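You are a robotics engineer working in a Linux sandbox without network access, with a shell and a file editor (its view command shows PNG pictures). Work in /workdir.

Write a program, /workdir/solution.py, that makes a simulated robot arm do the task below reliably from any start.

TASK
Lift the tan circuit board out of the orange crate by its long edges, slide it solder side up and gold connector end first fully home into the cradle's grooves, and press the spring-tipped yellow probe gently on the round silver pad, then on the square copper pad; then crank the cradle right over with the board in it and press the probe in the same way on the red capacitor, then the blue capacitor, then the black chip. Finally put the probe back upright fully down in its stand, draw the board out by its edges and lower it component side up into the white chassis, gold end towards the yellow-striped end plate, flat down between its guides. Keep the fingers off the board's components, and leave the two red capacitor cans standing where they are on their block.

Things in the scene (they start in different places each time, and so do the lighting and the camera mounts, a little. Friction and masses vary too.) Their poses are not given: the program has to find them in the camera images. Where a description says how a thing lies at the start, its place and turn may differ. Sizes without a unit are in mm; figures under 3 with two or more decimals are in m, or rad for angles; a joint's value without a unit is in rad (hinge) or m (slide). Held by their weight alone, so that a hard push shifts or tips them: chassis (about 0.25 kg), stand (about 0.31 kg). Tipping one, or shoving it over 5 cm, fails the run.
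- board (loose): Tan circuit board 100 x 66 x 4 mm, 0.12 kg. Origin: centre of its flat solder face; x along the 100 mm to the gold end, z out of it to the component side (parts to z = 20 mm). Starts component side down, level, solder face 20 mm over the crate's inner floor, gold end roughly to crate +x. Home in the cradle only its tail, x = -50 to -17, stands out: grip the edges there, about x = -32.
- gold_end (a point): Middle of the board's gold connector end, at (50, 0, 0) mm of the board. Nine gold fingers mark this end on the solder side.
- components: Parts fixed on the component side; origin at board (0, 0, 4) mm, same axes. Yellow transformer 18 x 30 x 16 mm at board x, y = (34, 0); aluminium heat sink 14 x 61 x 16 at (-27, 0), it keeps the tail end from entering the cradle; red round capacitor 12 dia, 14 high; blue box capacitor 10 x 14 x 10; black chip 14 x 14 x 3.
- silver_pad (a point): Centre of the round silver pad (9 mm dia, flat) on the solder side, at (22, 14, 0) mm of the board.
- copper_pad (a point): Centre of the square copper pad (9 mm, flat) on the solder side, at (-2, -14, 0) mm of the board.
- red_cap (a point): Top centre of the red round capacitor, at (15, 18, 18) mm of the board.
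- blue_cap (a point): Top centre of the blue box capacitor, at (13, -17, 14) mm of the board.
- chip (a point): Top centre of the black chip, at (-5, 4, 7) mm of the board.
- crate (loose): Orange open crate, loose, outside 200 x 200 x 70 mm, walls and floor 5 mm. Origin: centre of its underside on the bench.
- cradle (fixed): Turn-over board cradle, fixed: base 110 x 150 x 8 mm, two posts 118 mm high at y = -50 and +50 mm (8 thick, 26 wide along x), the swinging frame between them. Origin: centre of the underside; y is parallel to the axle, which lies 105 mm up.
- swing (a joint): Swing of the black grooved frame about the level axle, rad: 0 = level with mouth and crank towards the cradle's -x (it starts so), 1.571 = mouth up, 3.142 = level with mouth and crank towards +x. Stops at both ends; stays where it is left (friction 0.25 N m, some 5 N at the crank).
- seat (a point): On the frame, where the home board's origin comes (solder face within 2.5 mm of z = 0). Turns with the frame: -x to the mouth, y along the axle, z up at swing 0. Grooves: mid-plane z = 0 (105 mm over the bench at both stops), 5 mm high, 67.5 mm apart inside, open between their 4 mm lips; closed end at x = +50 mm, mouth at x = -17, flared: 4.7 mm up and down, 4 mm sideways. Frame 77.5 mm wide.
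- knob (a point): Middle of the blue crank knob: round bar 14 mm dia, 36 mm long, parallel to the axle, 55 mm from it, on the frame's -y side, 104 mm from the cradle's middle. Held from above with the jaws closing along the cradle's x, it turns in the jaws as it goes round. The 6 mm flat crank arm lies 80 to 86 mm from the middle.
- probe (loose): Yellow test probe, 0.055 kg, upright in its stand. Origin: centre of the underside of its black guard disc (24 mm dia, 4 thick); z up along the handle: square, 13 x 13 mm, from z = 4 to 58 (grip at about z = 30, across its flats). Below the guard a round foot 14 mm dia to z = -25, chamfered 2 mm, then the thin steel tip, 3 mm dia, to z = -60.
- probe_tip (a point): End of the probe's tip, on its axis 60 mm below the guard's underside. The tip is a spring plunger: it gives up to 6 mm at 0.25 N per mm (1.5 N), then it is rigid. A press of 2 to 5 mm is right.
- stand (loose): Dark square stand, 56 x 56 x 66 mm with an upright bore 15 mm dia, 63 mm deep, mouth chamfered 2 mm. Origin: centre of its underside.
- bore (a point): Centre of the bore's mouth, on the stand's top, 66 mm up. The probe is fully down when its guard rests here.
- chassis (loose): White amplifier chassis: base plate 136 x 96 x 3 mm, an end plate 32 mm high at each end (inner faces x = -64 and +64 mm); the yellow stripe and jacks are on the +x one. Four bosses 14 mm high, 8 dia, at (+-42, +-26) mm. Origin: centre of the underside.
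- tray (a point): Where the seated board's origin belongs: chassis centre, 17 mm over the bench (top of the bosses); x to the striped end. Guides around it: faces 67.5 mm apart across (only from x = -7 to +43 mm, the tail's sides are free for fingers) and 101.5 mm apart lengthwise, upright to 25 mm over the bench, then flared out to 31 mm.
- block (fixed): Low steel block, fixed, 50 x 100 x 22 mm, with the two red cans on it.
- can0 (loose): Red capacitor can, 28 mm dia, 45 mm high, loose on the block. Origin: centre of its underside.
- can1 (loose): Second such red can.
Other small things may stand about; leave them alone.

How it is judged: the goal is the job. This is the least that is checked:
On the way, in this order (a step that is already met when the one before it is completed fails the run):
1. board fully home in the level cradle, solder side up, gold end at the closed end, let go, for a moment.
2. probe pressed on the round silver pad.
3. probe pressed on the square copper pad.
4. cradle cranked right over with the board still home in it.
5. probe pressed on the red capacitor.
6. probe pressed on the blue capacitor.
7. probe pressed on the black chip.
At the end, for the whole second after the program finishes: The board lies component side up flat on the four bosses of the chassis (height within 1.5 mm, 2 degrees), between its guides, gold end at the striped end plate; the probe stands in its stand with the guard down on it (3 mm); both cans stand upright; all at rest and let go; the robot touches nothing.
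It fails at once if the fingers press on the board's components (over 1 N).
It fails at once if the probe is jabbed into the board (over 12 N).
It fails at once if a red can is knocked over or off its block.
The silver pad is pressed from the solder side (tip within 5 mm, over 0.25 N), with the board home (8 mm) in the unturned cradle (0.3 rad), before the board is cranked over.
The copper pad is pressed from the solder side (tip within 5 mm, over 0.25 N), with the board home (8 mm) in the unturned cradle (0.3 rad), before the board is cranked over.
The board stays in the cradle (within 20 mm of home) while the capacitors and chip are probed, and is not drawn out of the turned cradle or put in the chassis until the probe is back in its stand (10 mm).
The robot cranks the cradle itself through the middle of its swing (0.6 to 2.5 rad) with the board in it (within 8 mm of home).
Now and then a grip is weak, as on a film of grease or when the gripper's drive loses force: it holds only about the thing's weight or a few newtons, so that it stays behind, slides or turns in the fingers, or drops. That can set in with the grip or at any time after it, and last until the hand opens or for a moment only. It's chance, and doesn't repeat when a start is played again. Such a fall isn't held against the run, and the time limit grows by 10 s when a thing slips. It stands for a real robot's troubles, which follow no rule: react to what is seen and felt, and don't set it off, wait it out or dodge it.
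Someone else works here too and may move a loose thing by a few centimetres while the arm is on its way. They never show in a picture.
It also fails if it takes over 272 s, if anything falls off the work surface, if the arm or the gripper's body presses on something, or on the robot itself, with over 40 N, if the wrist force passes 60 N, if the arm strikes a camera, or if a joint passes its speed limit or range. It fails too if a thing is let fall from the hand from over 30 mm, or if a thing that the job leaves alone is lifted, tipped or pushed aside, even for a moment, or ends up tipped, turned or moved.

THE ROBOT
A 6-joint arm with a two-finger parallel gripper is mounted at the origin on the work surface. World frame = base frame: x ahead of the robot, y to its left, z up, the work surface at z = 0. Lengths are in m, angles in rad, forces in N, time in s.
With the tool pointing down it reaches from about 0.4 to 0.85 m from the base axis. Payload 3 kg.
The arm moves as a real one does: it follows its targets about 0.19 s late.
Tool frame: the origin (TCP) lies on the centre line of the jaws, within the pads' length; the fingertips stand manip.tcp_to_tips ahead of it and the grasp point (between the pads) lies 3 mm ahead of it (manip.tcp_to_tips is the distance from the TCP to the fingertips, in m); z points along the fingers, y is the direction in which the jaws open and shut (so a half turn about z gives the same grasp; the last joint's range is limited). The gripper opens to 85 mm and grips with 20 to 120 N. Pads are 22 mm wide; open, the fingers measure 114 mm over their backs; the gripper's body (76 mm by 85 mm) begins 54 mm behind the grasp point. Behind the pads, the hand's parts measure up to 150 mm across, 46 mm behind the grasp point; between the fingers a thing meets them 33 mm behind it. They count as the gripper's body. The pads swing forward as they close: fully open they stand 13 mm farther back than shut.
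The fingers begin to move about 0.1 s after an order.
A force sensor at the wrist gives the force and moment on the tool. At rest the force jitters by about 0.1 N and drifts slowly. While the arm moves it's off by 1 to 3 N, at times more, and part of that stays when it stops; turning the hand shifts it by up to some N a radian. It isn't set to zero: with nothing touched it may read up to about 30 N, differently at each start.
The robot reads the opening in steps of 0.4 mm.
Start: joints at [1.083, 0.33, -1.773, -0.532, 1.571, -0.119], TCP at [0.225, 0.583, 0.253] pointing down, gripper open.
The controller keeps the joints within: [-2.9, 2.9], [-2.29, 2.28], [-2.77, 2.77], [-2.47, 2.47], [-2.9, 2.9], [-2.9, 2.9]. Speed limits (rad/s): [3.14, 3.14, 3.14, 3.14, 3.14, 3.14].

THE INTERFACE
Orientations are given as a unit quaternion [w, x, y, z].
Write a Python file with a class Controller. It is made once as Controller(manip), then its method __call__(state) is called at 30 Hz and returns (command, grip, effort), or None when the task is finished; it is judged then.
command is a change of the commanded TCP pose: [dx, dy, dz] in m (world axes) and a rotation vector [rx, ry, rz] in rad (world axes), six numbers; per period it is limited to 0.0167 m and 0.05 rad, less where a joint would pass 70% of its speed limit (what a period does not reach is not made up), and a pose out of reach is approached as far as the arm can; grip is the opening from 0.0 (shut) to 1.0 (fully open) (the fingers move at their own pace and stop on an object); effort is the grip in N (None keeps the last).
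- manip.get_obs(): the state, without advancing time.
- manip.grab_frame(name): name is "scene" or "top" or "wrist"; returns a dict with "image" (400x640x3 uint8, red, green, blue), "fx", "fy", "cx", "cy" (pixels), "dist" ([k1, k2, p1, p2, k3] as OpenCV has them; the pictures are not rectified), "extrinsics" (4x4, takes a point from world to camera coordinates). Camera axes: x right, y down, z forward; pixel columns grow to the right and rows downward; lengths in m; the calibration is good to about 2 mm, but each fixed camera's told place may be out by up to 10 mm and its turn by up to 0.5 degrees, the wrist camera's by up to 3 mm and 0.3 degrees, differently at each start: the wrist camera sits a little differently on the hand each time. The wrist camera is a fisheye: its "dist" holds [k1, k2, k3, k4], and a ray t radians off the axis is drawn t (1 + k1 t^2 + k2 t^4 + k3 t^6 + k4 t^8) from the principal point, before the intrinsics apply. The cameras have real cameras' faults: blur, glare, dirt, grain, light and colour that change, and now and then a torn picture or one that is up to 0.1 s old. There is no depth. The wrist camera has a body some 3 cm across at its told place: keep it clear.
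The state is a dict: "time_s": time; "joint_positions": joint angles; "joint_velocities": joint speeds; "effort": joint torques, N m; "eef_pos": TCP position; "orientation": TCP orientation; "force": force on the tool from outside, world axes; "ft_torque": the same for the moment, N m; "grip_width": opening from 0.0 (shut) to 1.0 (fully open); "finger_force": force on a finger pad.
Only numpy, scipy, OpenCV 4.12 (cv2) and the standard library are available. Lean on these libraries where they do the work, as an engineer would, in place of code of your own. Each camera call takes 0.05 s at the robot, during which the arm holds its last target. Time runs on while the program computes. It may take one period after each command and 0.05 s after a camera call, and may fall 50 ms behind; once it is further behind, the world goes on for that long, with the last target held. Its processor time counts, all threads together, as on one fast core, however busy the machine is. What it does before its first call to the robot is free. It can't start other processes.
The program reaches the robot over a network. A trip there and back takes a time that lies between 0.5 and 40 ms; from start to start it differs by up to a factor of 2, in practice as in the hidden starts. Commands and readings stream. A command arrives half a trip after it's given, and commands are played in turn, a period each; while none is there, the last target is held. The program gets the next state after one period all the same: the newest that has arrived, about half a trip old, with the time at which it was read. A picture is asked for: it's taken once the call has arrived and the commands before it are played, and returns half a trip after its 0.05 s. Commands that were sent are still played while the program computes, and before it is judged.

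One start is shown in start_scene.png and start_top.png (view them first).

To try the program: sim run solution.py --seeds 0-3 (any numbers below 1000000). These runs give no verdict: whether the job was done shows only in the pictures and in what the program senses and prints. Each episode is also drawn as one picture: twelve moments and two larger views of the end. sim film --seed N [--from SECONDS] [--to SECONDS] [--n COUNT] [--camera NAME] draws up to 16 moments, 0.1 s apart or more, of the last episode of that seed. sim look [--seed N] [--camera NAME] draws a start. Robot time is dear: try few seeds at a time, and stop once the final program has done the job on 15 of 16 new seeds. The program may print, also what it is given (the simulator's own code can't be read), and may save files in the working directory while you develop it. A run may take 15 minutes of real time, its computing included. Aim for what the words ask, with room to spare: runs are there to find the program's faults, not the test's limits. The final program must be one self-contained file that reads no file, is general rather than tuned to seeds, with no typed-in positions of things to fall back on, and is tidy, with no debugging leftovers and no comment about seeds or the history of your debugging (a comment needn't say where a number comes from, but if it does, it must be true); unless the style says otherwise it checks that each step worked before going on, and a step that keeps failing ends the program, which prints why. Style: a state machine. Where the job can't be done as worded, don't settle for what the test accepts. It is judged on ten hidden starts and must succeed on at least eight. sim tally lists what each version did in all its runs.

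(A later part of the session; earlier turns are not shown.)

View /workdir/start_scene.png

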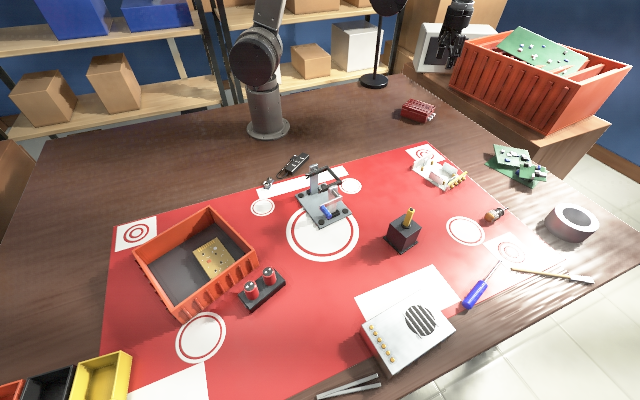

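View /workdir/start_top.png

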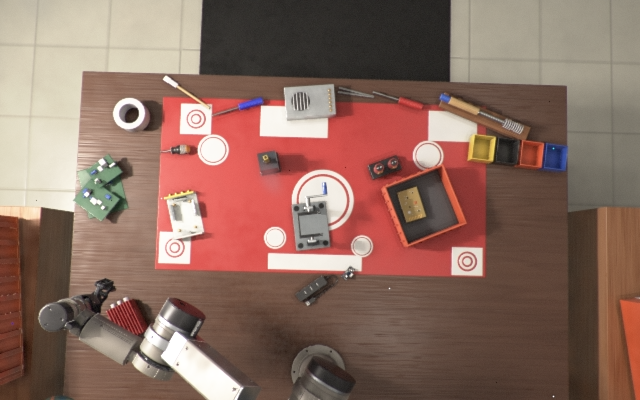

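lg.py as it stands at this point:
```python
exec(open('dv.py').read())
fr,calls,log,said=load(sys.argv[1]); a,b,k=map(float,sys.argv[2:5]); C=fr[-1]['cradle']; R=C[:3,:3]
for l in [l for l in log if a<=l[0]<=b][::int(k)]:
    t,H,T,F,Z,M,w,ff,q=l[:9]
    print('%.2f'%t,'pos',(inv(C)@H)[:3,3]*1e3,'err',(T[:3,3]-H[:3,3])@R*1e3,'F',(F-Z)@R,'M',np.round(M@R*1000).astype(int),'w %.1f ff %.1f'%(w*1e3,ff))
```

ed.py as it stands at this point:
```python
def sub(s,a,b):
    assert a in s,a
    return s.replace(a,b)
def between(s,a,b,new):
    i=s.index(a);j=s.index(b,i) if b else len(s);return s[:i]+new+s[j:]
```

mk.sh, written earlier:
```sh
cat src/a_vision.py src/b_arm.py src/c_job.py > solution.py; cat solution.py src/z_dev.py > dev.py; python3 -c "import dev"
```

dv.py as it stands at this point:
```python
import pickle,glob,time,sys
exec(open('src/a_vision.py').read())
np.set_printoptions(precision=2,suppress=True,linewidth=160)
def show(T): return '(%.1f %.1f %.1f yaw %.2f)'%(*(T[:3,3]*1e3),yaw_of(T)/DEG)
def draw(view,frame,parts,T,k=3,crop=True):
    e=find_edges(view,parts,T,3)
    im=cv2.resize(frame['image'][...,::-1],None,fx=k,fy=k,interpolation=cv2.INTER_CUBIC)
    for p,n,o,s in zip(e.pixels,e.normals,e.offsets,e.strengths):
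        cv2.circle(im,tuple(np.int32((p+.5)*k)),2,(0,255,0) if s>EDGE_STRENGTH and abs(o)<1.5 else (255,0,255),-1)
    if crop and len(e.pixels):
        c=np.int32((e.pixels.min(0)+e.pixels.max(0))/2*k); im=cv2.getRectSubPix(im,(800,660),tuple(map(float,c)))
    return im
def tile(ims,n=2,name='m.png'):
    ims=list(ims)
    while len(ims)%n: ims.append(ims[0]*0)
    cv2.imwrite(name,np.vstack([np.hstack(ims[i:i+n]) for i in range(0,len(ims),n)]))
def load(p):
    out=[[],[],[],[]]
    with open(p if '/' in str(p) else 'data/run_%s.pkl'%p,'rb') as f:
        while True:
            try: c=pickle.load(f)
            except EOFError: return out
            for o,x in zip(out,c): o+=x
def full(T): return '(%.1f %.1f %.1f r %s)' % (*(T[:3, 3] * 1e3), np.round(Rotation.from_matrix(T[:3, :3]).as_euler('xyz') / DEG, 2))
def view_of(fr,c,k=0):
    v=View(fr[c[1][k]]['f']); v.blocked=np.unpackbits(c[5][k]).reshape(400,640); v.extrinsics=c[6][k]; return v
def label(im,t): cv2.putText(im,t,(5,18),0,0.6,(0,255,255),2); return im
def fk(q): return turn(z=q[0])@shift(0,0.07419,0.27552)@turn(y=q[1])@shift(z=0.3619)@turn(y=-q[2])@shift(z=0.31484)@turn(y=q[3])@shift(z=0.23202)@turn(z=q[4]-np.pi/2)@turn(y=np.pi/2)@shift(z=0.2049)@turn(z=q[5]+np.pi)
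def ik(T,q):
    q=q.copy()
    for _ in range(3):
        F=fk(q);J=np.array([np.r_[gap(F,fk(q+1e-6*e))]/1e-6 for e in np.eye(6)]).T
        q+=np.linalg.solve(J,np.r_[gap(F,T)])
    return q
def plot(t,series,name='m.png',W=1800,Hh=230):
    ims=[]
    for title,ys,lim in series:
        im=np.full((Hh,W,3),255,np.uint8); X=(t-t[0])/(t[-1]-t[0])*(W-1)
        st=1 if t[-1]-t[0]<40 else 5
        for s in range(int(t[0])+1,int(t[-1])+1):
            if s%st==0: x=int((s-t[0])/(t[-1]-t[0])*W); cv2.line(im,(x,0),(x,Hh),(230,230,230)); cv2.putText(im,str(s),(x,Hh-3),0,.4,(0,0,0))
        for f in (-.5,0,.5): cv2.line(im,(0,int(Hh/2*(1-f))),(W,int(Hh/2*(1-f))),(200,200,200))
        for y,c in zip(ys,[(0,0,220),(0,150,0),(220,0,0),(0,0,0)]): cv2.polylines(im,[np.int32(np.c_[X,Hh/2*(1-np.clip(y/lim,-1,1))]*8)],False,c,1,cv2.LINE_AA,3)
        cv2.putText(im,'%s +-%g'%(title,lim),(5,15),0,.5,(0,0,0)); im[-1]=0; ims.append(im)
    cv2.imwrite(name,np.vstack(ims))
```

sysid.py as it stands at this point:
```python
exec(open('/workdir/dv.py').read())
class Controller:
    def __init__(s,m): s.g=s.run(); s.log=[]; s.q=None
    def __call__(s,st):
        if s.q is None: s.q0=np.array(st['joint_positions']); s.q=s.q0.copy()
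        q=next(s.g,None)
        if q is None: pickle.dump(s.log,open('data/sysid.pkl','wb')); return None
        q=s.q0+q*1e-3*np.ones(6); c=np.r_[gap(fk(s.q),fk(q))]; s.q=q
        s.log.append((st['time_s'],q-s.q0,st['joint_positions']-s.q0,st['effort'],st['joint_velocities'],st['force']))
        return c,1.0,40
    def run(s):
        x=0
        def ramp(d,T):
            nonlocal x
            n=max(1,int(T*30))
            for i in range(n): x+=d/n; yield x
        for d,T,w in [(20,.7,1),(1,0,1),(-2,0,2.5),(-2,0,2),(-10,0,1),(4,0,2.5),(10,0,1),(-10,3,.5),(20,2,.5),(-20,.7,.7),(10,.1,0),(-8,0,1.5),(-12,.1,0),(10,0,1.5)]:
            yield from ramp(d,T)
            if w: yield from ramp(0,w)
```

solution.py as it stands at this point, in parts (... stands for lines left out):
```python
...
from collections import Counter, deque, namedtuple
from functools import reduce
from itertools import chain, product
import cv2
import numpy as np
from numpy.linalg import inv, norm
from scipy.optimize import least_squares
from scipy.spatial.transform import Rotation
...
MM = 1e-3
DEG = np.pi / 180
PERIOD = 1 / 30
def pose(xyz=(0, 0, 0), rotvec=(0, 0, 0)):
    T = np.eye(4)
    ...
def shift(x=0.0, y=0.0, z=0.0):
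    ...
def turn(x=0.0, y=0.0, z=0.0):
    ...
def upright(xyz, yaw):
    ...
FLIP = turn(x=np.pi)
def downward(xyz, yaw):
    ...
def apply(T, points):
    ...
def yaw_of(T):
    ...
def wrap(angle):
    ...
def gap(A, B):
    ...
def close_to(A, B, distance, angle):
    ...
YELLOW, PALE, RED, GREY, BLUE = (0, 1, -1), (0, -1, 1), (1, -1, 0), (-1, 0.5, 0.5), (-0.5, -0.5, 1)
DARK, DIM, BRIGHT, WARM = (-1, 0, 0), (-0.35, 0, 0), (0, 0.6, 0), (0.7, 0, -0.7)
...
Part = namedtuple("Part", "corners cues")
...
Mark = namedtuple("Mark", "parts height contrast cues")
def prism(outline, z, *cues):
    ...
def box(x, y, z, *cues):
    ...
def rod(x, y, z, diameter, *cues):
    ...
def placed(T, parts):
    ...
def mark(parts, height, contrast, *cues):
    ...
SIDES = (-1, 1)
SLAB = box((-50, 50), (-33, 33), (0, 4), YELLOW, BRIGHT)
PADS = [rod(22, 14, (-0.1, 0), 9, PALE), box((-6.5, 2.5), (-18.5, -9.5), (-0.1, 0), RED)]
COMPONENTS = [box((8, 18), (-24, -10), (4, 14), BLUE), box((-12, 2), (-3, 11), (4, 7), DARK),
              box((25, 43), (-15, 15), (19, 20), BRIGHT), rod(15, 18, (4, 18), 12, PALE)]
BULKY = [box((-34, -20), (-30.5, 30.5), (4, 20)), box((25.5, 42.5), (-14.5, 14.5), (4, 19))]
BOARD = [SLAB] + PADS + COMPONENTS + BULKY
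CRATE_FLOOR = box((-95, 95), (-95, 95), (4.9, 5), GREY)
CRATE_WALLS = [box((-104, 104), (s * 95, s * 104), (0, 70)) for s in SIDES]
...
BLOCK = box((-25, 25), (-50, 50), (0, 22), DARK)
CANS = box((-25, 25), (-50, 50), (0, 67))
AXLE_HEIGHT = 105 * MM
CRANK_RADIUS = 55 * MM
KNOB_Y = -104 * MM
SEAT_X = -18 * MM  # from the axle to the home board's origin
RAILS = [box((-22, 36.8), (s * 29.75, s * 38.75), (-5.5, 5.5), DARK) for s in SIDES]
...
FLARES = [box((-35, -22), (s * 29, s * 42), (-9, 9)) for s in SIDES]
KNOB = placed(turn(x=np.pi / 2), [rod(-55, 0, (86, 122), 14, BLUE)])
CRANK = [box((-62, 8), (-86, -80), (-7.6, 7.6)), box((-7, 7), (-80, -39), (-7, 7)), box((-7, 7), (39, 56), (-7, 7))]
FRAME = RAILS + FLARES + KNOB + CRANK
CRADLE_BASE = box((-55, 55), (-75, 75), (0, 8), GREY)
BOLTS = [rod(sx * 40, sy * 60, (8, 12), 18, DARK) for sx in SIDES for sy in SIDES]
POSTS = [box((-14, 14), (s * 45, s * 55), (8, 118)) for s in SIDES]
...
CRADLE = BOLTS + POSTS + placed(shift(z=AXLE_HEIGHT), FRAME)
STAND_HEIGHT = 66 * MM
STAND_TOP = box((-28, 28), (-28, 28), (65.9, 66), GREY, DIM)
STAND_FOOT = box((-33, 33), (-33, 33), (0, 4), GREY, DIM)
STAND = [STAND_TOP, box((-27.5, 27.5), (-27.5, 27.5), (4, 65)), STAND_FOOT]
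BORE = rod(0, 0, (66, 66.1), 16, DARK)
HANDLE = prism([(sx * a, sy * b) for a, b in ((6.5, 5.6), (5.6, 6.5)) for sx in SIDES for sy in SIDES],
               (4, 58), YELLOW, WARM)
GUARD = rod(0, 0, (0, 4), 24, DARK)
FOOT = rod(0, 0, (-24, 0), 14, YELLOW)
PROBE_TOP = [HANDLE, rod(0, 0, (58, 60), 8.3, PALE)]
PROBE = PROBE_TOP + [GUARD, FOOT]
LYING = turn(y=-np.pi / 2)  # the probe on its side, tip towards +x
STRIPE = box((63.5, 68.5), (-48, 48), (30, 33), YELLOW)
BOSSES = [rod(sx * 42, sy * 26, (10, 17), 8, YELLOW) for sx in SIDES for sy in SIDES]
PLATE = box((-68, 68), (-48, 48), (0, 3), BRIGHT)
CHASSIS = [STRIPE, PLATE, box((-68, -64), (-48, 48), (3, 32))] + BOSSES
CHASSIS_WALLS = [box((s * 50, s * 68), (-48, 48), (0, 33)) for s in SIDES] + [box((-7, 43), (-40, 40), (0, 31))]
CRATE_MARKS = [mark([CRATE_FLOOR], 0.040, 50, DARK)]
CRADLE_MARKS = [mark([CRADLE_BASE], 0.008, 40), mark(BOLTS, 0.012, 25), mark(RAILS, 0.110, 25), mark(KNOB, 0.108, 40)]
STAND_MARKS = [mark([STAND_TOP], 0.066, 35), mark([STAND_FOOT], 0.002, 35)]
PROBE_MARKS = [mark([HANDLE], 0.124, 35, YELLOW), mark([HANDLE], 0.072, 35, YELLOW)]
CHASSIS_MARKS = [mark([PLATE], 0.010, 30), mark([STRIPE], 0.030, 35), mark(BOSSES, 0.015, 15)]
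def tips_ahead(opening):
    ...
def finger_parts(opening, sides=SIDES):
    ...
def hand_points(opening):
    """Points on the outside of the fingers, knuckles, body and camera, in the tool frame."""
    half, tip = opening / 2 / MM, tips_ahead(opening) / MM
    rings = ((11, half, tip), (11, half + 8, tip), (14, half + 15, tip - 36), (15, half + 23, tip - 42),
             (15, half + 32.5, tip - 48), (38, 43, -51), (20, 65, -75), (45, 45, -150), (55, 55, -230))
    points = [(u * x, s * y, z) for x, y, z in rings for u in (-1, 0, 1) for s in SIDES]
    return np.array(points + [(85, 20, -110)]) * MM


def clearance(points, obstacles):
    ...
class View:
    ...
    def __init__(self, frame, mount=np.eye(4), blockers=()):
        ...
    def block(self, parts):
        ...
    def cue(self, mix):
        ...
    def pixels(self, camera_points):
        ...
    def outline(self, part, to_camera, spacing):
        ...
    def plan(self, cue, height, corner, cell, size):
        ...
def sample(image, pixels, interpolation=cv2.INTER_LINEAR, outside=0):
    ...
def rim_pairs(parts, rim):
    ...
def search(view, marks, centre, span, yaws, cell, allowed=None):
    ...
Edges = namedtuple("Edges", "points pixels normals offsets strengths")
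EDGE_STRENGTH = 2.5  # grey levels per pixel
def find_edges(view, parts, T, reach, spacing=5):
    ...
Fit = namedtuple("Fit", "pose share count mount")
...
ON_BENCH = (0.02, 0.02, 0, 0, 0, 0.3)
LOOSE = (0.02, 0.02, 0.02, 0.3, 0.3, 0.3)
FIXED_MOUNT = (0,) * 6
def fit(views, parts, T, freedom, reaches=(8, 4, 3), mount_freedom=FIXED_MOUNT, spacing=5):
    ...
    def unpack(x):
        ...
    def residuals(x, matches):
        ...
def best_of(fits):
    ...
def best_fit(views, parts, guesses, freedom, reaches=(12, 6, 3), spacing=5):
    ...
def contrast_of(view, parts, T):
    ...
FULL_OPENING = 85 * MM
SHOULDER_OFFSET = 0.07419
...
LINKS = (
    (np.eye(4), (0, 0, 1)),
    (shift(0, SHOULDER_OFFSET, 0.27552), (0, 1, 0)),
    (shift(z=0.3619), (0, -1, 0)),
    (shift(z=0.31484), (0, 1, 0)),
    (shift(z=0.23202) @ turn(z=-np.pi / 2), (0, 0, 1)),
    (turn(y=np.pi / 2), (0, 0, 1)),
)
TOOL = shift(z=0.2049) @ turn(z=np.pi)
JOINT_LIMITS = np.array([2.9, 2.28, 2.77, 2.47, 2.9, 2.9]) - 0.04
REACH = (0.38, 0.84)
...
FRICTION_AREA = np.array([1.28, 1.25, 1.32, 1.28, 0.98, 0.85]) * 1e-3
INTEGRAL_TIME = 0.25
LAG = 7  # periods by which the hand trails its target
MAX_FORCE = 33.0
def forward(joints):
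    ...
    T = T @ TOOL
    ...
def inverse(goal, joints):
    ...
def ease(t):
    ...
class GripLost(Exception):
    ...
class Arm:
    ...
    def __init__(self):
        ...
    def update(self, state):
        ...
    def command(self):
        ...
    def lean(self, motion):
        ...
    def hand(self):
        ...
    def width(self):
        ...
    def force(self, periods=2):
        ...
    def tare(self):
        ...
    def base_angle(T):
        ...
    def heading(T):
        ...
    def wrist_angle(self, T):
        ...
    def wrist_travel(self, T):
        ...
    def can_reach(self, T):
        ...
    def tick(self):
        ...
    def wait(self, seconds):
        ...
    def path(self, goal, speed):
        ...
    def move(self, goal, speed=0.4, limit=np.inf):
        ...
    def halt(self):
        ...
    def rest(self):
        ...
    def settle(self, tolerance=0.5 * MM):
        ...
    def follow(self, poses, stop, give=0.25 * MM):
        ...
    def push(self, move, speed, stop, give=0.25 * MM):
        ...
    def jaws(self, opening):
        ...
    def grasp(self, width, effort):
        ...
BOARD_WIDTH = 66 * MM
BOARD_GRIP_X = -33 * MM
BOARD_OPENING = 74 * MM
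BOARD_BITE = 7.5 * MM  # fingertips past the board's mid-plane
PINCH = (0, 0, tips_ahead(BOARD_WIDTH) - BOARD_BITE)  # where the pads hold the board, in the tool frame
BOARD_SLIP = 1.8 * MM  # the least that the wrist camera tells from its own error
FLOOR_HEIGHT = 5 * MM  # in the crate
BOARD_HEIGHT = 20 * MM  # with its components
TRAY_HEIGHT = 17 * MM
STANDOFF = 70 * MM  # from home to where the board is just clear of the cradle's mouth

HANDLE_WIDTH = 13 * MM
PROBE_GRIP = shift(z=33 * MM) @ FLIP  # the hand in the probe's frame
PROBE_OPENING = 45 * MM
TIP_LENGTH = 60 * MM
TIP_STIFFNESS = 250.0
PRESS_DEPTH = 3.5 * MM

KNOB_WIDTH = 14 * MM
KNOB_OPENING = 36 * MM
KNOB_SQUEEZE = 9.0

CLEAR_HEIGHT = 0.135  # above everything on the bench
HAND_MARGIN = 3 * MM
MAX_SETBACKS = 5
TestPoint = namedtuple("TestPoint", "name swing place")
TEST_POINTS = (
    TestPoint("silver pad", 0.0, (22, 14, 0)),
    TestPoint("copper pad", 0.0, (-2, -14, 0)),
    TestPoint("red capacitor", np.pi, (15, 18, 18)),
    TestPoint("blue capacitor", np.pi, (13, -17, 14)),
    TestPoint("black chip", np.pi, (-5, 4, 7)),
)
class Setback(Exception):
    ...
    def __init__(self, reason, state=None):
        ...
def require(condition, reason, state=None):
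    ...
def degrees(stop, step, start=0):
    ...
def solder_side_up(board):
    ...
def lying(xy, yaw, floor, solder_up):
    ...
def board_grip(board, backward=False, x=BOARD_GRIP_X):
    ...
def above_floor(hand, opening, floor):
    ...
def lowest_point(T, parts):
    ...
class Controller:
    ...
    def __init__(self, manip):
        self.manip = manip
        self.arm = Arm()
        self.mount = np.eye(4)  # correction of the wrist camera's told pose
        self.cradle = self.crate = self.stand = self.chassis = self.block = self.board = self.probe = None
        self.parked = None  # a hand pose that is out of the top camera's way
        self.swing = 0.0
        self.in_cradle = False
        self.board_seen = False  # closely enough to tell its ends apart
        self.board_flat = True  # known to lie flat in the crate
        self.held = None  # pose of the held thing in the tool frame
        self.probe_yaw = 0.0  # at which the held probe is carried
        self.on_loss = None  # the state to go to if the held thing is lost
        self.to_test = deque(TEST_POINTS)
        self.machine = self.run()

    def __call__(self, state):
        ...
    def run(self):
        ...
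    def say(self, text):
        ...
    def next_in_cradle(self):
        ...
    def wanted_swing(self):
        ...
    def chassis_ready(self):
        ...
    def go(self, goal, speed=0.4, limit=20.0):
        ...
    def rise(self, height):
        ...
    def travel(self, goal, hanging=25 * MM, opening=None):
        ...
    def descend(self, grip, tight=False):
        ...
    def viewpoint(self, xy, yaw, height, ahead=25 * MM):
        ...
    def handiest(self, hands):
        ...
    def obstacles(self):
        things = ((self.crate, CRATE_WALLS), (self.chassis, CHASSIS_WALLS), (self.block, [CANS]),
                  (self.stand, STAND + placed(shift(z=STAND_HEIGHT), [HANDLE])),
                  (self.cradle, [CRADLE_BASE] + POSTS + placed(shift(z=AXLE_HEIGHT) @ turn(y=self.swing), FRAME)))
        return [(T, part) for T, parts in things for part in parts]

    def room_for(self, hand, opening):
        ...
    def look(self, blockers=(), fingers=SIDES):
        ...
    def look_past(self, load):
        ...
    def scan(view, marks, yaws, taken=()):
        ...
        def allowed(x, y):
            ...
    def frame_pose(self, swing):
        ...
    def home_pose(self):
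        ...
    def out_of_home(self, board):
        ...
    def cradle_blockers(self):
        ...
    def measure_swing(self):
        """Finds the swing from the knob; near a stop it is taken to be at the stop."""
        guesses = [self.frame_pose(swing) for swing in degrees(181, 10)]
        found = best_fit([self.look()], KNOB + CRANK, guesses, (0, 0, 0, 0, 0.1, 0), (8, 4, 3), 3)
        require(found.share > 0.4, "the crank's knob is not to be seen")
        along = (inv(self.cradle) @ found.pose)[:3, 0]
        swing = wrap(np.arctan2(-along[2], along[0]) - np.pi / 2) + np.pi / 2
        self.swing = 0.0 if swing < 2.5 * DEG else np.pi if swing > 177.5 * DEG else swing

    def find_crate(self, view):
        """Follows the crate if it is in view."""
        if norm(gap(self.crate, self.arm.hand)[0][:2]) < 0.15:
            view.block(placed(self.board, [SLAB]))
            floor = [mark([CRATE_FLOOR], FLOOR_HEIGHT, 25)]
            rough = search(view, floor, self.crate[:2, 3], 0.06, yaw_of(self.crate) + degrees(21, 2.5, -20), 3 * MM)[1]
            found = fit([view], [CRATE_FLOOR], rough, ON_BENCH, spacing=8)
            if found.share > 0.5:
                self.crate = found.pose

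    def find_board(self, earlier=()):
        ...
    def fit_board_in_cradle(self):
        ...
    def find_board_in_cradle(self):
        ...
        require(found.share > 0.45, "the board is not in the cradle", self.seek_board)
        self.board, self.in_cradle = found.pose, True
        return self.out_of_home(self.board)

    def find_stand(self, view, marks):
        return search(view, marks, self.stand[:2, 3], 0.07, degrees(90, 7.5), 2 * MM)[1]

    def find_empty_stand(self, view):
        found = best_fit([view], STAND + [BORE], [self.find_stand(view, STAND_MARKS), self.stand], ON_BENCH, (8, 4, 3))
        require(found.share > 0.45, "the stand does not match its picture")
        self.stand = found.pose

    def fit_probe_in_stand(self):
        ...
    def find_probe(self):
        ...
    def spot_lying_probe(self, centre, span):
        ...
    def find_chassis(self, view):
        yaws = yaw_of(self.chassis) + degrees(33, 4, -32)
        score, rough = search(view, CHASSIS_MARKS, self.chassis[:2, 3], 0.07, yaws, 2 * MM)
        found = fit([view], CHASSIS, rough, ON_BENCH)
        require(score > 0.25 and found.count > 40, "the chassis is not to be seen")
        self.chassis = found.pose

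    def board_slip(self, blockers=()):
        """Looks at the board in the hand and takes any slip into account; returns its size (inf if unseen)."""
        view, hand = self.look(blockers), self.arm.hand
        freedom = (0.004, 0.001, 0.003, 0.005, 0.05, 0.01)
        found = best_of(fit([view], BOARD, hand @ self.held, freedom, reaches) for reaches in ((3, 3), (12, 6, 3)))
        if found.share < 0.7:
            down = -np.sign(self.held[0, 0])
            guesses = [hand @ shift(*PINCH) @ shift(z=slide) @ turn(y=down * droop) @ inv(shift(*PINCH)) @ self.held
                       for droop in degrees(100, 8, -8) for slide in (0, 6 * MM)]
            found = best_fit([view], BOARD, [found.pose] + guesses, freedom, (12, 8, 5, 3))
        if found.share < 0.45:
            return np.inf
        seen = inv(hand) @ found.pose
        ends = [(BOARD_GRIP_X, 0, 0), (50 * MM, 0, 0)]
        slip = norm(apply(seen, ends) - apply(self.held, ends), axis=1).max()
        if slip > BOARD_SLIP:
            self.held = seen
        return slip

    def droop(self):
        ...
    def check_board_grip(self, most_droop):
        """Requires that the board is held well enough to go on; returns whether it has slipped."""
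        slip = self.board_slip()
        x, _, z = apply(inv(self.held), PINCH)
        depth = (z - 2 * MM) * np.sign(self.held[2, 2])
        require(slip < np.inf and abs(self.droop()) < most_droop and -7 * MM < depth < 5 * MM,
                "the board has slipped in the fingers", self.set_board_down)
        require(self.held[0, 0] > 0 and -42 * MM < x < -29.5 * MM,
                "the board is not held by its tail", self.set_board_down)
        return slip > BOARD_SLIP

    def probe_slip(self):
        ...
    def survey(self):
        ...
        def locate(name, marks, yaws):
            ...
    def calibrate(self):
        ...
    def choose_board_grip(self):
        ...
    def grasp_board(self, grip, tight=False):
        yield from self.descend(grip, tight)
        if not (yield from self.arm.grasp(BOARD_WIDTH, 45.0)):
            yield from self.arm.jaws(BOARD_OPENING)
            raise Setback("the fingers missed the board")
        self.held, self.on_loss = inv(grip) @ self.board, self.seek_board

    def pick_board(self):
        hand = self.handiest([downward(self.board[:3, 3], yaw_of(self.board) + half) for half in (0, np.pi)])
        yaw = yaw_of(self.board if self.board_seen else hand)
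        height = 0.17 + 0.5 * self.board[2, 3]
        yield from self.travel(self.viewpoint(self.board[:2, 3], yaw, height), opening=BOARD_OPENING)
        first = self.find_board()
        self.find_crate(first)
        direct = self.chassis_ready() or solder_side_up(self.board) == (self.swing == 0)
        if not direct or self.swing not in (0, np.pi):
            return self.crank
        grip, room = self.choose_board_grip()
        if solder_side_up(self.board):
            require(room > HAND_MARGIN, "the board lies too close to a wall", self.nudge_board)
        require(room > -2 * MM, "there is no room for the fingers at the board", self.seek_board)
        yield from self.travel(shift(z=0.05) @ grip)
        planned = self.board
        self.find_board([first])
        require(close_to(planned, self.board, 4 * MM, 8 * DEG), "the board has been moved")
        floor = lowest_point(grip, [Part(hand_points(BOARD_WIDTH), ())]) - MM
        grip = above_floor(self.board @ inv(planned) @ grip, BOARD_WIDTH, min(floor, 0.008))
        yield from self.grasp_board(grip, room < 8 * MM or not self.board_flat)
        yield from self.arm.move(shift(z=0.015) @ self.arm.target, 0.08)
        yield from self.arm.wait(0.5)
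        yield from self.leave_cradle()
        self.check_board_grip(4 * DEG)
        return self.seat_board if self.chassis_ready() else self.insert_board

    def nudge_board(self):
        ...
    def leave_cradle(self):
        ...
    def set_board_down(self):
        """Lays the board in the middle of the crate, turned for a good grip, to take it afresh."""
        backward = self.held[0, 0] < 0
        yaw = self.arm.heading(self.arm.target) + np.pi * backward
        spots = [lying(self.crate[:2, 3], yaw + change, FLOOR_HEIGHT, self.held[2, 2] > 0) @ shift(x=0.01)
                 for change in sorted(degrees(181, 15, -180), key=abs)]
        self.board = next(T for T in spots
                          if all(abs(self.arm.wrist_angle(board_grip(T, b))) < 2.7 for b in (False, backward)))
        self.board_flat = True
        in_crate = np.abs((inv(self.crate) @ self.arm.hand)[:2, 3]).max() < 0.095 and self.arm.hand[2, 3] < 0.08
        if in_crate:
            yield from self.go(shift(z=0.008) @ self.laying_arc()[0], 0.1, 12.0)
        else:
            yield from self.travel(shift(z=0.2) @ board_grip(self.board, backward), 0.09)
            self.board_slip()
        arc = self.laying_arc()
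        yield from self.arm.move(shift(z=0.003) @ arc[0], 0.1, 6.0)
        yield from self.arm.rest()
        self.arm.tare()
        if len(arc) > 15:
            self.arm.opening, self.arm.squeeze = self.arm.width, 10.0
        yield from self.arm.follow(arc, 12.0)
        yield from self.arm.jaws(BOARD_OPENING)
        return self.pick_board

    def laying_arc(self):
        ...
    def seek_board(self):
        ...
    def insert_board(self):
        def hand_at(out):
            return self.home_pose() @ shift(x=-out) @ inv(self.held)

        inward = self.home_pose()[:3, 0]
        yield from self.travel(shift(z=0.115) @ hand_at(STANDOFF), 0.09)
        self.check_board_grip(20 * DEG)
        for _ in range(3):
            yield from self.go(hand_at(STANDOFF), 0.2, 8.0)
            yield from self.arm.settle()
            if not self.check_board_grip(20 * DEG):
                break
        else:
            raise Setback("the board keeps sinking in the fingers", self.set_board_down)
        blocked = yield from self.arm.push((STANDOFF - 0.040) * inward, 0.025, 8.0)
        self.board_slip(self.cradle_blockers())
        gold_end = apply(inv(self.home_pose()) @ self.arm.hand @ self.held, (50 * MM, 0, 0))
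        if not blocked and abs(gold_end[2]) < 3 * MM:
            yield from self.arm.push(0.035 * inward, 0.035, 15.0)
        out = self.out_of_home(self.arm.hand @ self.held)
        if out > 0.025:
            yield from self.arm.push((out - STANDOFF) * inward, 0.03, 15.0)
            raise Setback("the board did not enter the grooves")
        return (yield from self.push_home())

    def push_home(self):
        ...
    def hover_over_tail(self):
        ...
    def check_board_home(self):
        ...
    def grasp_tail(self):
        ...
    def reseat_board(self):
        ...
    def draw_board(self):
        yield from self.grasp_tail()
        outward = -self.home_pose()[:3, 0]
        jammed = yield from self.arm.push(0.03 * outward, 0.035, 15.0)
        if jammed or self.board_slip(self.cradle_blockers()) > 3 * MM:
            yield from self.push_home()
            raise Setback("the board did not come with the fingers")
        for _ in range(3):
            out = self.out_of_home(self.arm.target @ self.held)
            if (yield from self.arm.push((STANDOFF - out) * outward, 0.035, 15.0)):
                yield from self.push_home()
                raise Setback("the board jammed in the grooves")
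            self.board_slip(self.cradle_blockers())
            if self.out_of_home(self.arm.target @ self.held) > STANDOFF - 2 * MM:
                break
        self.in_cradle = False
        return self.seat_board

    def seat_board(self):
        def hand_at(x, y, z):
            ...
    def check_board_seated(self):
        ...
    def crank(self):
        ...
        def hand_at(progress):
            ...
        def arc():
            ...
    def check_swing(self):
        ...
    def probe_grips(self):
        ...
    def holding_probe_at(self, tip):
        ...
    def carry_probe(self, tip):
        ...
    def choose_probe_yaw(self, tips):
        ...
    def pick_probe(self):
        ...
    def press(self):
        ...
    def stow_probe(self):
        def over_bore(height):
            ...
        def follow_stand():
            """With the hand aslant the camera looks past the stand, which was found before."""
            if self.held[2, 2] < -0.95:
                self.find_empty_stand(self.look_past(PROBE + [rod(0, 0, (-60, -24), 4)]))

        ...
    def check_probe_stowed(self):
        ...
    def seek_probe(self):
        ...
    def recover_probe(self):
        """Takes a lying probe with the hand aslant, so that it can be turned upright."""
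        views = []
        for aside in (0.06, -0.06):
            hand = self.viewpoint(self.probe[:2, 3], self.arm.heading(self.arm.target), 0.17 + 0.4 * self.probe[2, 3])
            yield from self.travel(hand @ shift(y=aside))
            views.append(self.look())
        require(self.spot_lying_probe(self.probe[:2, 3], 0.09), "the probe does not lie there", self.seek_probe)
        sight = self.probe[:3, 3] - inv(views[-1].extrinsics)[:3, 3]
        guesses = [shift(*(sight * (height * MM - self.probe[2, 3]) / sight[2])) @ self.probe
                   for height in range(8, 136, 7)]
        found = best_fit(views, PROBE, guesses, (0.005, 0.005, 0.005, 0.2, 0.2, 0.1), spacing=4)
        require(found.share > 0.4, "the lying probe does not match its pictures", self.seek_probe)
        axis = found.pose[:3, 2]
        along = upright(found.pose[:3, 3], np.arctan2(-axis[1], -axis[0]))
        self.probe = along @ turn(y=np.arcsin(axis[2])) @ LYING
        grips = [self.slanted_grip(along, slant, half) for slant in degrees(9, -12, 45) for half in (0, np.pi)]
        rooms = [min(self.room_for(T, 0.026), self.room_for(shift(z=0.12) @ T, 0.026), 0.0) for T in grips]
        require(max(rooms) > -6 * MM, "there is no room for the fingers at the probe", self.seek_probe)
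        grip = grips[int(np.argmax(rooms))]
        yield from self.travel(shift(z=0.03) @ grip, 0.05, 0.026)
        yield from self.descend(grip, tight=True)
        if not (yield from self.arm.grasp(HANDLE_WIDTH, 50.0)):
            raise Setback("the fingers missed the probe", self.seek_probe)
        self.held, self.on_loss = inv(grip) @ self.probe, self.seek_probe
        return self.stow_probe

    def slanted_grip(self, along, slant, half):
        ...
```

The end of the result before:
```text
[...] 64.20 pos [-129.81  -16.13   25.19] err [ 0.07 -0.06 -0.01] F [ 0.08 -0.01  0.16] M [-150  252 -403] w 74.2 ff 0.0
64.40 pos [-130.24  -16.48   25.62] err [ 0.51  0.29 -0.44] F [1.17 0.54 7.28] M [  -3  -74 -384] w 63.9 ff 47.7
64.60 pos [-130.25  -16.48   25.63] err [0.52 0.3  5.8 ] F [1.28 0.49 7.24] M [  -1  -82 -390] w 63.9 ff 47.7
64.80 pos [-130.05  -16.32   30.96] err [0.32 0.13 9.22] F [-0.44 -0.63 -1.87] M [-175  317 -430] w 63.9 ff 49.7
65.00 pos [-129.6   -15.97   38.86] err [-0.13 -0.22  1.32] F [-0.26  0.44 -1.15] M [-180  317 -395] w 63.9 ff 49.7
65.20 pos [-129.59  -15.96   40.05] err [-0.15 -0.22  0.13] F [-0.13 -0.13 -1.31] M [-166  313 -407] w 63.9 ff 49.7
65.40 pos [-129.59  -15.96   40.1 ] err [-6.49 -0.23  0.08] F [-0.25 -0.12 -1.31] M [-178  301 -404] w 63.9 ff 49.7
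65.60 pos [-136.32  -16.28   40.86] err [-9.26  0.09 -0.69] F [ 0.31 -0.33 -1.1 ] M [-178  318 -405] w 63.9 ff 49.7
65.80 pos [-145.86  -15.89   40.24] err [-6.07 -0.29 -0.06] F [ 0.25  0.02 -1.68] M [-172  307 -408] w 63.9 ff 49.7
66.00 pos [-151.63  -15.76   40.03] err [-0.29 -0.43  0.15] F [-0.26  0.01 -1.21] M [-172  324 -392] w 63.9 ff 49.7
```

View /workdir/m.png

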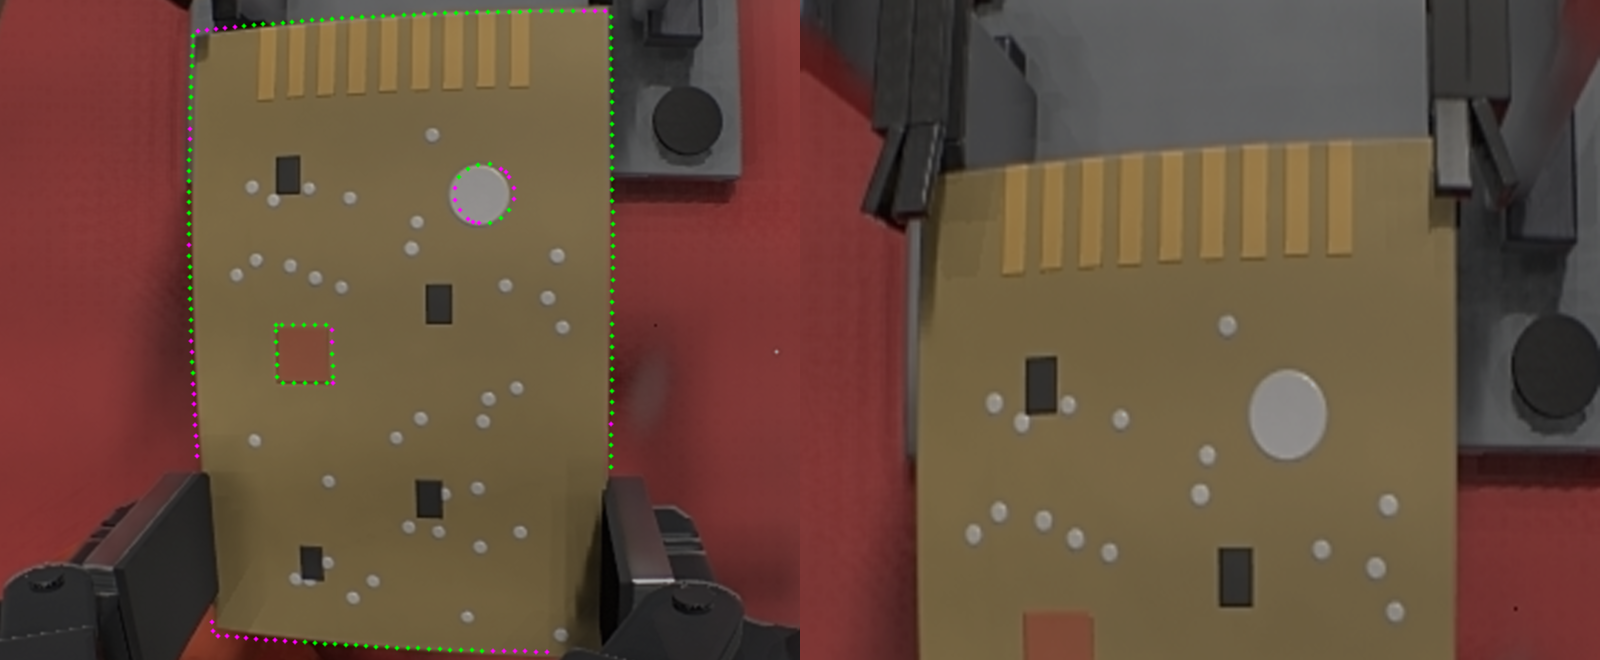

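```bash
cd /workdir && python lg.py 3729847055 66 68.4 4; python - <<'E'
exec(open('dv.py').read())
for id in '2377562675 2376437672 2376323017 2376511966 2956003095 2956250310 3729157164 3729180909 3729847055'.split():
    fr,calls,log,said=load(id); seen=set(); out=[]
    for c in calls:
        if c[0]=='board_slip' and c[1][0] not in seen:
            seen.add(c[1][0]); v=view_of(fr,c)
            r=best_of(fit([v],BOARD,c[3],(0.004,0.001,0.003,0.03,0.05,0.01),k) for k in ((3,3),(12,6,3)))
            ends=[(-.033,0,0),(.05,0,0)]; cor=[(-.033,0,0),(.05,.033,0),(.05,-.033,0)]
            out.append('%.1f/%.1f/%+.1f'%(norm(apply(c[4][0],ends)-apply(c[3],ends),axis=1).max()*1e3,norm(apply(r.pose,cor)-apply(c[3],cor),axis=1).max()*1e3,Rotation.from_matrix((inv(c[3])@r.pose)[:3,:3]).as_rotvec()[0]/DEG))
    print(id,' '.join(out))
E
```

```text
66.00 pos [-151.63  -15.76   40.03] err [-0.29 -0.43  0.15] F [-0.26  0.01 -1.21] M [-172  324 -392] w 63.9 ff 49.7
66.20 pos [-152.25  -15.7    39.97] err [ 0.33 -0.48  7.28] F [ 0.16 -0.18 -1.02] M [-179  306 -390] w 63.9 ff 49.7
66.33 pos [-151.86  -15.42   42.17] err [-0.07 -0.77 23.89] F [ 0.08  0.68 -3.1 ] M [-186  297 -404] w 63.9 ff 49.7
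66.47 pos [-152.15  -15.63   55.53] err [ 0.22 -0.55 37.46] F [-0.15  0.94 -2.24] M [-188  324 -414] w 63.9 ff 49.7
66.60 pos [-151.77  -15.35   76.07] err [-0.16 -0.84 48.37] F [ 1.48 -0.13 -1.59] M [-176  323 -409] w 63.9 ff 49.7
66.73 pos [-151.76  -15.35  103.31] err [-0.16 -0.84 53.48] F [-0.72 -0.49 -2.3 ] M [-166  296 -414] w 63.9 ff 49.7
66.87 pos [-151.7   -15.31  133.79] err [-0.22 -0.88 52.65] F [0.74 1.43 0.22] M [-178  302 -411] w 63.9 ff 49.7
67.00 pos [-151.66  -15.28  164.13] err [-0.26 -0.9  45.63] F [ 0.36  1.98 -2.18] M [-197  309 -408] w 63.9 ff 49.7
67.13 pos [-151.56  -15.21  190.68] err [-0.36 -0.98 32.47] F [-0.41  0.21 -0.38] M [-170  289 -405] w 63.9 ff 49.7
67.27 pos [-151.41  -15.09  209.79] err [ 1.81  0.07 15.49] F [ 0.89 -1.01 -2.28] M [-175  300 -399] w 63.9 ff 49.7
67.40 pos [-151.09  -14.85  219.87] err [14.79  6.64  6.98] F [-0.66 -0.66 -0.57] M [-242  374 -410] w 63.9 ff 49.7
67.53 pos [-144.82   -9.47  223.78] err [21.68  8.25  4.65] F [-2.29 -0.26 -2.39] M [-159  357 -423] w 63.9 ff 49.7
67.67 pos [-133.67   -3.    226.36] err [12.8   3.02  2.35] F [-0.56 -0.57 -1.43] M [-159  249 -471] w 63.9 ff 49.7
67.80 pos [-126.82    1.06  227.88] err [ 5.95 -1.04  0.82] F [-1.13  0.77 -1.39] M [-155  226 -482] w 63.9 ff 49.7
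67.93 pos [-124.13    1.61  228.49] err [ 3.26 -1.6   0.21] F [ 0.13 -0.8  -1.2 ] M [-150  237 -486] w 63.9 ff 47.8
68.07 pos [-122.42    1.    228.56] err [ 1.56 -0.98  0.14] F [ 0.12 -0.18 -1.04] M [-163  277 -484] w 63.2 ff 45.2
68.20 pos [-121.58    0.45  228.66] err [ 0.72 -0.43  0.04] F [-0.05 -0.36 -1.18] M [-147  283 -488] w 63.2 ff 45.2
68.33 pos [-121.22    0.18  228.72] err [ 0.36 -0.16 -0.01] F [-0.25 -0.18 -1.47] M [-169  262 -491] w 63.2 ff 45.2
2377562675 1.9/1.9/-0.1 0.3/0.4/+0.2 0.2/0.3/-0.4 0.2/0.3/+0.0 1.0/1.0/+0.8 1.9/2.5/+1.1 0.3/0.3/+0.0
2376437672 1.3/1.4/-0.4 1.6/2.0/-1.0 0.9/1.2/-1.0 0.7/0.8/-0.5 0.7/0.8/+0.5 0.5/0.6/+0.3 0.6/0.9/+0.6
2376323017 0.5/0.6/+0.2 0.6/0.7/+0.3 1.0/1.1/-0.1 0.6/0.8/-0.4 1.0/1.2/+0.6 0.8/1.2/+0.7 0.8/1.3/+0.7
2376511966 1.3/1.1/-1.0 1.3/1.4/+0.2 1.2/1.3/+0.1 1.4/1.5/+0.1 0.7/0.8/+0.1 1.0/1.2/+0.9 0.7/0.7/+0.1 0.9/1.4/+0.9
2956003095 1.3/1.4/-0.1 1.3/1.4/+0.1 1.3/1.5/+0.2 1.1/1.1/+0.2 1.1/1.1/+0.7 1.5/1.7/+0.3 1.3/1.5/-0.4 1.4/1.5/-0.3 1.0/1.1/-0.3 1.4/1.8/+0.7 1.0/1.0/+0.4 0.8/1.1/+0.7
2956250310 1.5/1.5/-0.2 1.9/2.0/+0.2 0.5/0.7/-0.4 0.3/0.5/-0.6 1.0/1.0/+0.2 1.9/1.9/+0.1 0.6/0.8/-0.3 1.7/1.8/+0.2 2.2/2.5/+0.6 0.4/0.5/-0.1 0.2/0.3/-0.3 1.0/1.0/+0.1 1.3/1.3/-0.2 0.8/1.0/+0.4
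3729157164 3.8/4.9/-1.8 1.0/1.3/+0.6 0.8/1.0/+0.4 1.5/1.8/+0.5 0.9/1.1/+0.4 2.3/7.2/+1.5 1.8/1.8/+0.2 0.1/0.1/-0.0
3729180909 1.5/1.7/+0.4 1.5/1.7/+0.2 2.2/2.3/+0.2 0.1/0.1/+0.1 0.1/0.1/-0.0 1.8/2.7/+1.0 1.1/1.6/+0.9 6.5/6.9/+0.7
3729847055 1.2/1.4/+0.0 1.0/1.1/+0.1 0.0/13.4/-1.6 1.6/1.7/-0.2 13.1/18.5/-6.4 0.3/4.2/-5.8 1.0/4.1/-5.5 0.3/4.2/-5.8 1.3/4.2/-5.7 1.1/4.3/-5.6 0.3/4.2/-5.8 1.1/4.1/-5.8 1.0/4.3/-5.6 0.3/4.2/-5.8 1.2/4.2/-5.8 1.1/4.3/-5.6 0.3/4.2/-5.8 1.1/4.1/-5.7 1.1/4.3/-5.6
```

```bash
cd /workdir && python - <<'E'
from ed import *
s=open('src/a_vision.py').read()
s=sub(s,"(38, 43, -51), (20, 65, -75), (45, 45, -150), (55, 55, -230))","(38, 43, -51), (20, 65, -75), (38, 43, -85), (40, 44, -118),\n             (45, 45, -150), (50, 50, -190), (55, 55, -230))")
open('src/a_vision.py','w').write(s)
s=open('src/c_job.py').read()
s=sub(s,"""            return np.inf
        seen = inv(hand) @ found.pose
        ends = [(BOARD_GRIP_X, 0, 0), (50 * MM, 0, 0)]
""","""            return np.inf
        rolled = fit([view], BOARD, found.pose, np.add(freedom, (0, 0, 0, 0.05, 0, 0)))
        if rolled.share > found.share + 0.08 and not close_to(rolled.pose, found.pose, np.inf, 2.5 * DEG):
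            found = rolled
        seen = inv(hand) @ found.pose
        ends = np.array([(BOARD_GRIP_X / MM, 0, 0), (50, 33, 0), (50, -33, 0)]) * MM
""")
s=sub(s,"""        require(slip < np.inf and abs(self.droop()) < most_droop and -7 * MM < depth < 5 * MM,
                "the board has slipped in the fingers", self.set_board_down)
""","""        level = abs(self.droop()) < most_droop and abs(self.held[2, 1]) < 2.5 * DEG
        require(slip < np.inf and level and -7 * MM < depth < 5 * MM,
                "the board has slipped in the fingers", self.set_board_down)
""")
# the swing is looked at again after a mishap
s=sub(s,"        self.swing = 0.0\n        self.in_cradle = False\n","        self.swing = 0.0\n        self.swing_known = True  # false after a mishap that may have knocked the frame\n        self.in_cradle = False\n")
s=sub(s,"""        direct = self.chassis_ready() or solder_side_up(self.board) == (self.swing == 0)
        if not direct or self.swing not in (0, np.pi):
            return self.crank
""","""        if not self.chassis_ready() and not (self.swing_known and self.swing == self.wanted_swing()):
            return self.crank if self.swing_known else self.check_swing
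""")
s=sub(s,"""        self.swing = 0.0 if swing < 2.5 * DEG else np.pi if swing > 177.5 * DEG else swing
""","""        self.swing = 0.0 if swing < 2.5 * DEG else np.pi if swing > 177.5 * DEG else swing
        self.swing_known = True
""")
s=sub(s,"""        yield from self.arm.jaws(BOARD_OPENING)
        yield from self.travel(self.parked, 0.06)
""","""        self.swing_known &= close_to(self.arm.hand, self.cradle, 0.3, np.inf) is False
        yield from self.arm.jaws(BOARD_OPENING)
        yield from self.travel(self.parked, 0.06)
""".replace("self.swing_known &= close_to(self.arm.hand, self.cradle, 0.3, np.inf) is False","self.swing_known &= norm(gap(self.arm.hand, self.cradle)[0][:2]) > 0.2"))
s=sub(s,"""        self.board_slip(self.cradle_blockers())
        gold_end =""","""        slip = self.board_slip(self.cradle_blockers())
        gold_end =""")
s=sub(s,"""            raise Setback("the board did not enter the grooves")
""","""            require(slip < BOARD_SLIP, "the board slipped on its way into the grooves")
            self.swing_known = False
            raise Setback("the board did not enter the grooves", self.set_board_down)
""")
s=sub(s,"""        things = ((self.crate, CRATE_WALLS), (self.chassis, CHASSIS_WALLS), (self.block, [CANS]),
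                  (self.stand, STAND + placed(shift(z=STAND_HEIGHT), [HANDLE])),
                  (self.cradle, [CRADLE_BASE] + POSTS + placed(shift(z=AXLE_HEIGHT) @ turn(y=self.swing), FRAME)))
""","""        frame = self.cradle_blockers() + placed(self.home_pose(), BOARD) * self.in_cradle
        things = ((self.crate, CRATE_WALLS), (self.chassis, CHASSIS_WALLS), (self.block, [CANS]),
                  (self.stand, STAND + placed(shift(z=STAND_HEIGHT), [HANDLE])),
                  (self.cradle, [CRADLE_BASE] + POSTS + placed(inv(self.cradle), frame)))
""")
s=between(s,"        grips = [self.slanted_grip(along, slant, half)",None,'''        grip, room = self.roomiest(self.lying_grips(SLANTS, [33 * MM]))
        require(room > -2 * MM, "there is no room for a slanted grip on the probe", self.drag_probe)
        yield from self.grasp_lying_probe(grip)
        return self.stow_probe

    def drag_probe(self):
        """Pulls a lying probe over the bench to where there is room for a slanted grip."""
        def room_after(pull):
            on_the_way = min(0.0, *(self.room_for(shift(*(u * pull)) @ grip, NARROW_OPENING) for u in (0.5, 1)))
            return 3 * on_the_way + self.roomiest([shift(*pull) @ T for T in self.lying_grips(SLANTS, [33 * MM])])[1]

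        grip, room = self.roomiest(self.lying_grips(degrees(-46, -15), [33 * MM, -13 * MM]))
        require(room > -2 * MM and self.probe[2, 3] < 0.04, "the fingers cannot get at the probe", self.seek_probe)
        pull = max((apply(turn(z=bearing), (0.08, 0, 0.002)) for bearing in degrees(360, 45)), key=room_after)
        yield from self.grasp_lying_probe(grip)
        yield from self.arm.push(pull, 0.04, 8.0)
        self.probe = self.arm.hand @ self.held
        yield from self.arm.jaws(NARROW_OPENING)
        return self.recover_probe

    def lying_grips(self, slants, places):
        """Grips at places along the lying probe, the fingers slanting towards its tip and just off the floor."""
        yaw = np.arctan2(-self.probe[1, 2], -self.probe[0, 2])
        grips = []
        for place, slant, half in product(places, slants, (0, np.pi)):
            middle = apply(self.probe, (0, 0, place))
            floor = max(0.0, min(middle[2] - 9 * MM, lowest_point(self.probe, PROBE)))
            hand = downward((*middle[:2], floor + 1.2 * MM), yaw) @ turn(y=slant)
            grips.append(hand @ shift(11 * MM * np.sign(slant), 0, -tips_ahead(0)) @ turn(z=half))
        return grips

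    def roomiest(self, grips):
        """The first grip on the lying probe that has room all the way down, else the one with most; and that room."""
        rooms = [min(HAND_MARGIN, *(self.room_for(shift(z=z) @ T, NARROW_OPENING) for z in (0, 0.12))) for T in grips]
        return grips[int(np.argmax(rooms))], max(rooms)

    def grasp_lying_probe(self, grip):
        yield from self.travel(shift(z=max(0.03, CLEAR_HEIGHT - grip[2, 3])) @ grip, 0.025, NARROW_OPENING)
        yield from self.descend(grip, tight=True)
        require((yield from self.arm.grasp(HANDLE_WIDTH, 50.0)), "the fingers missed the probe", self.seek_probe)
        self.held, self.on_loss = inv(grip) @ self.probe, self.seek_probe
''')
s=sub(s,"""        along = upright(found.pose[:3, 3], np.arctan2(-axis[1], -axis[0]))
        self.probe = along @ turn(y=np.arcsin(axis[2])) @ LYING
""","""        self.probe = upright(found.pose[:3, 3], np.arctan2(-axis[1], -axis[0])) @ turn(y=np.arcsin(axis[2])) @ LYING
""")
s=sub(s,"PROBE_OPENING = 45 * MM\n","PROBE_OPENING = 45 * MM\nNARROW_OPENING = 26 * MM  # for a probe that lies among other things\nSLANTS = np.array([45, 33, 21]) * DEG  # of the hand that takes a lying probe, the best first\n")
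open('src/c_job.py','w').write(s)
E
sh mk.sh; awk 'length>120' solution.py; python - <<'E'
exec(open('/workdir/dv.py').read())
import solution as S, time
fr,calls,log,said=load('3729244201')
c=S.Controller(None); c.cradle=fr[-1]['cradle']; c.in_cradle=True
c.crate=[x for x in calls if x[0]=='find_crate'][-1][4][0]; c.stand=[x for x in calls if x[0]=='find_empty_stand'][-1][4][0]
c.chassis=c.block=shift(2,0,0)
P=calls[41][4][0]; axis=P[:3,2]; c.probe=upright(P[:3,3],np.arctan2(-axis[1],-axis[0]))@turn(y=np.arcsin(axis[2]))@LYING
t=time.time()
print([round(c.room_for(T,.026)*1e3) for T in c.lying_grips(S.SLANTS,[.033])])
print([round(c.room_for(T,.026)*1e3) for T in c.lying_grips(S.degrees(-46,-15),[.033,-.013])],time.time()-t)
E
```

```text
[-12, -12, -11, -11, -9, -9]
[-7, -7, -12, -12, -10, -10, -6, -6, 11, 11, 20, 20, 35, 35, 11, 11] 0.3126993179321289
```

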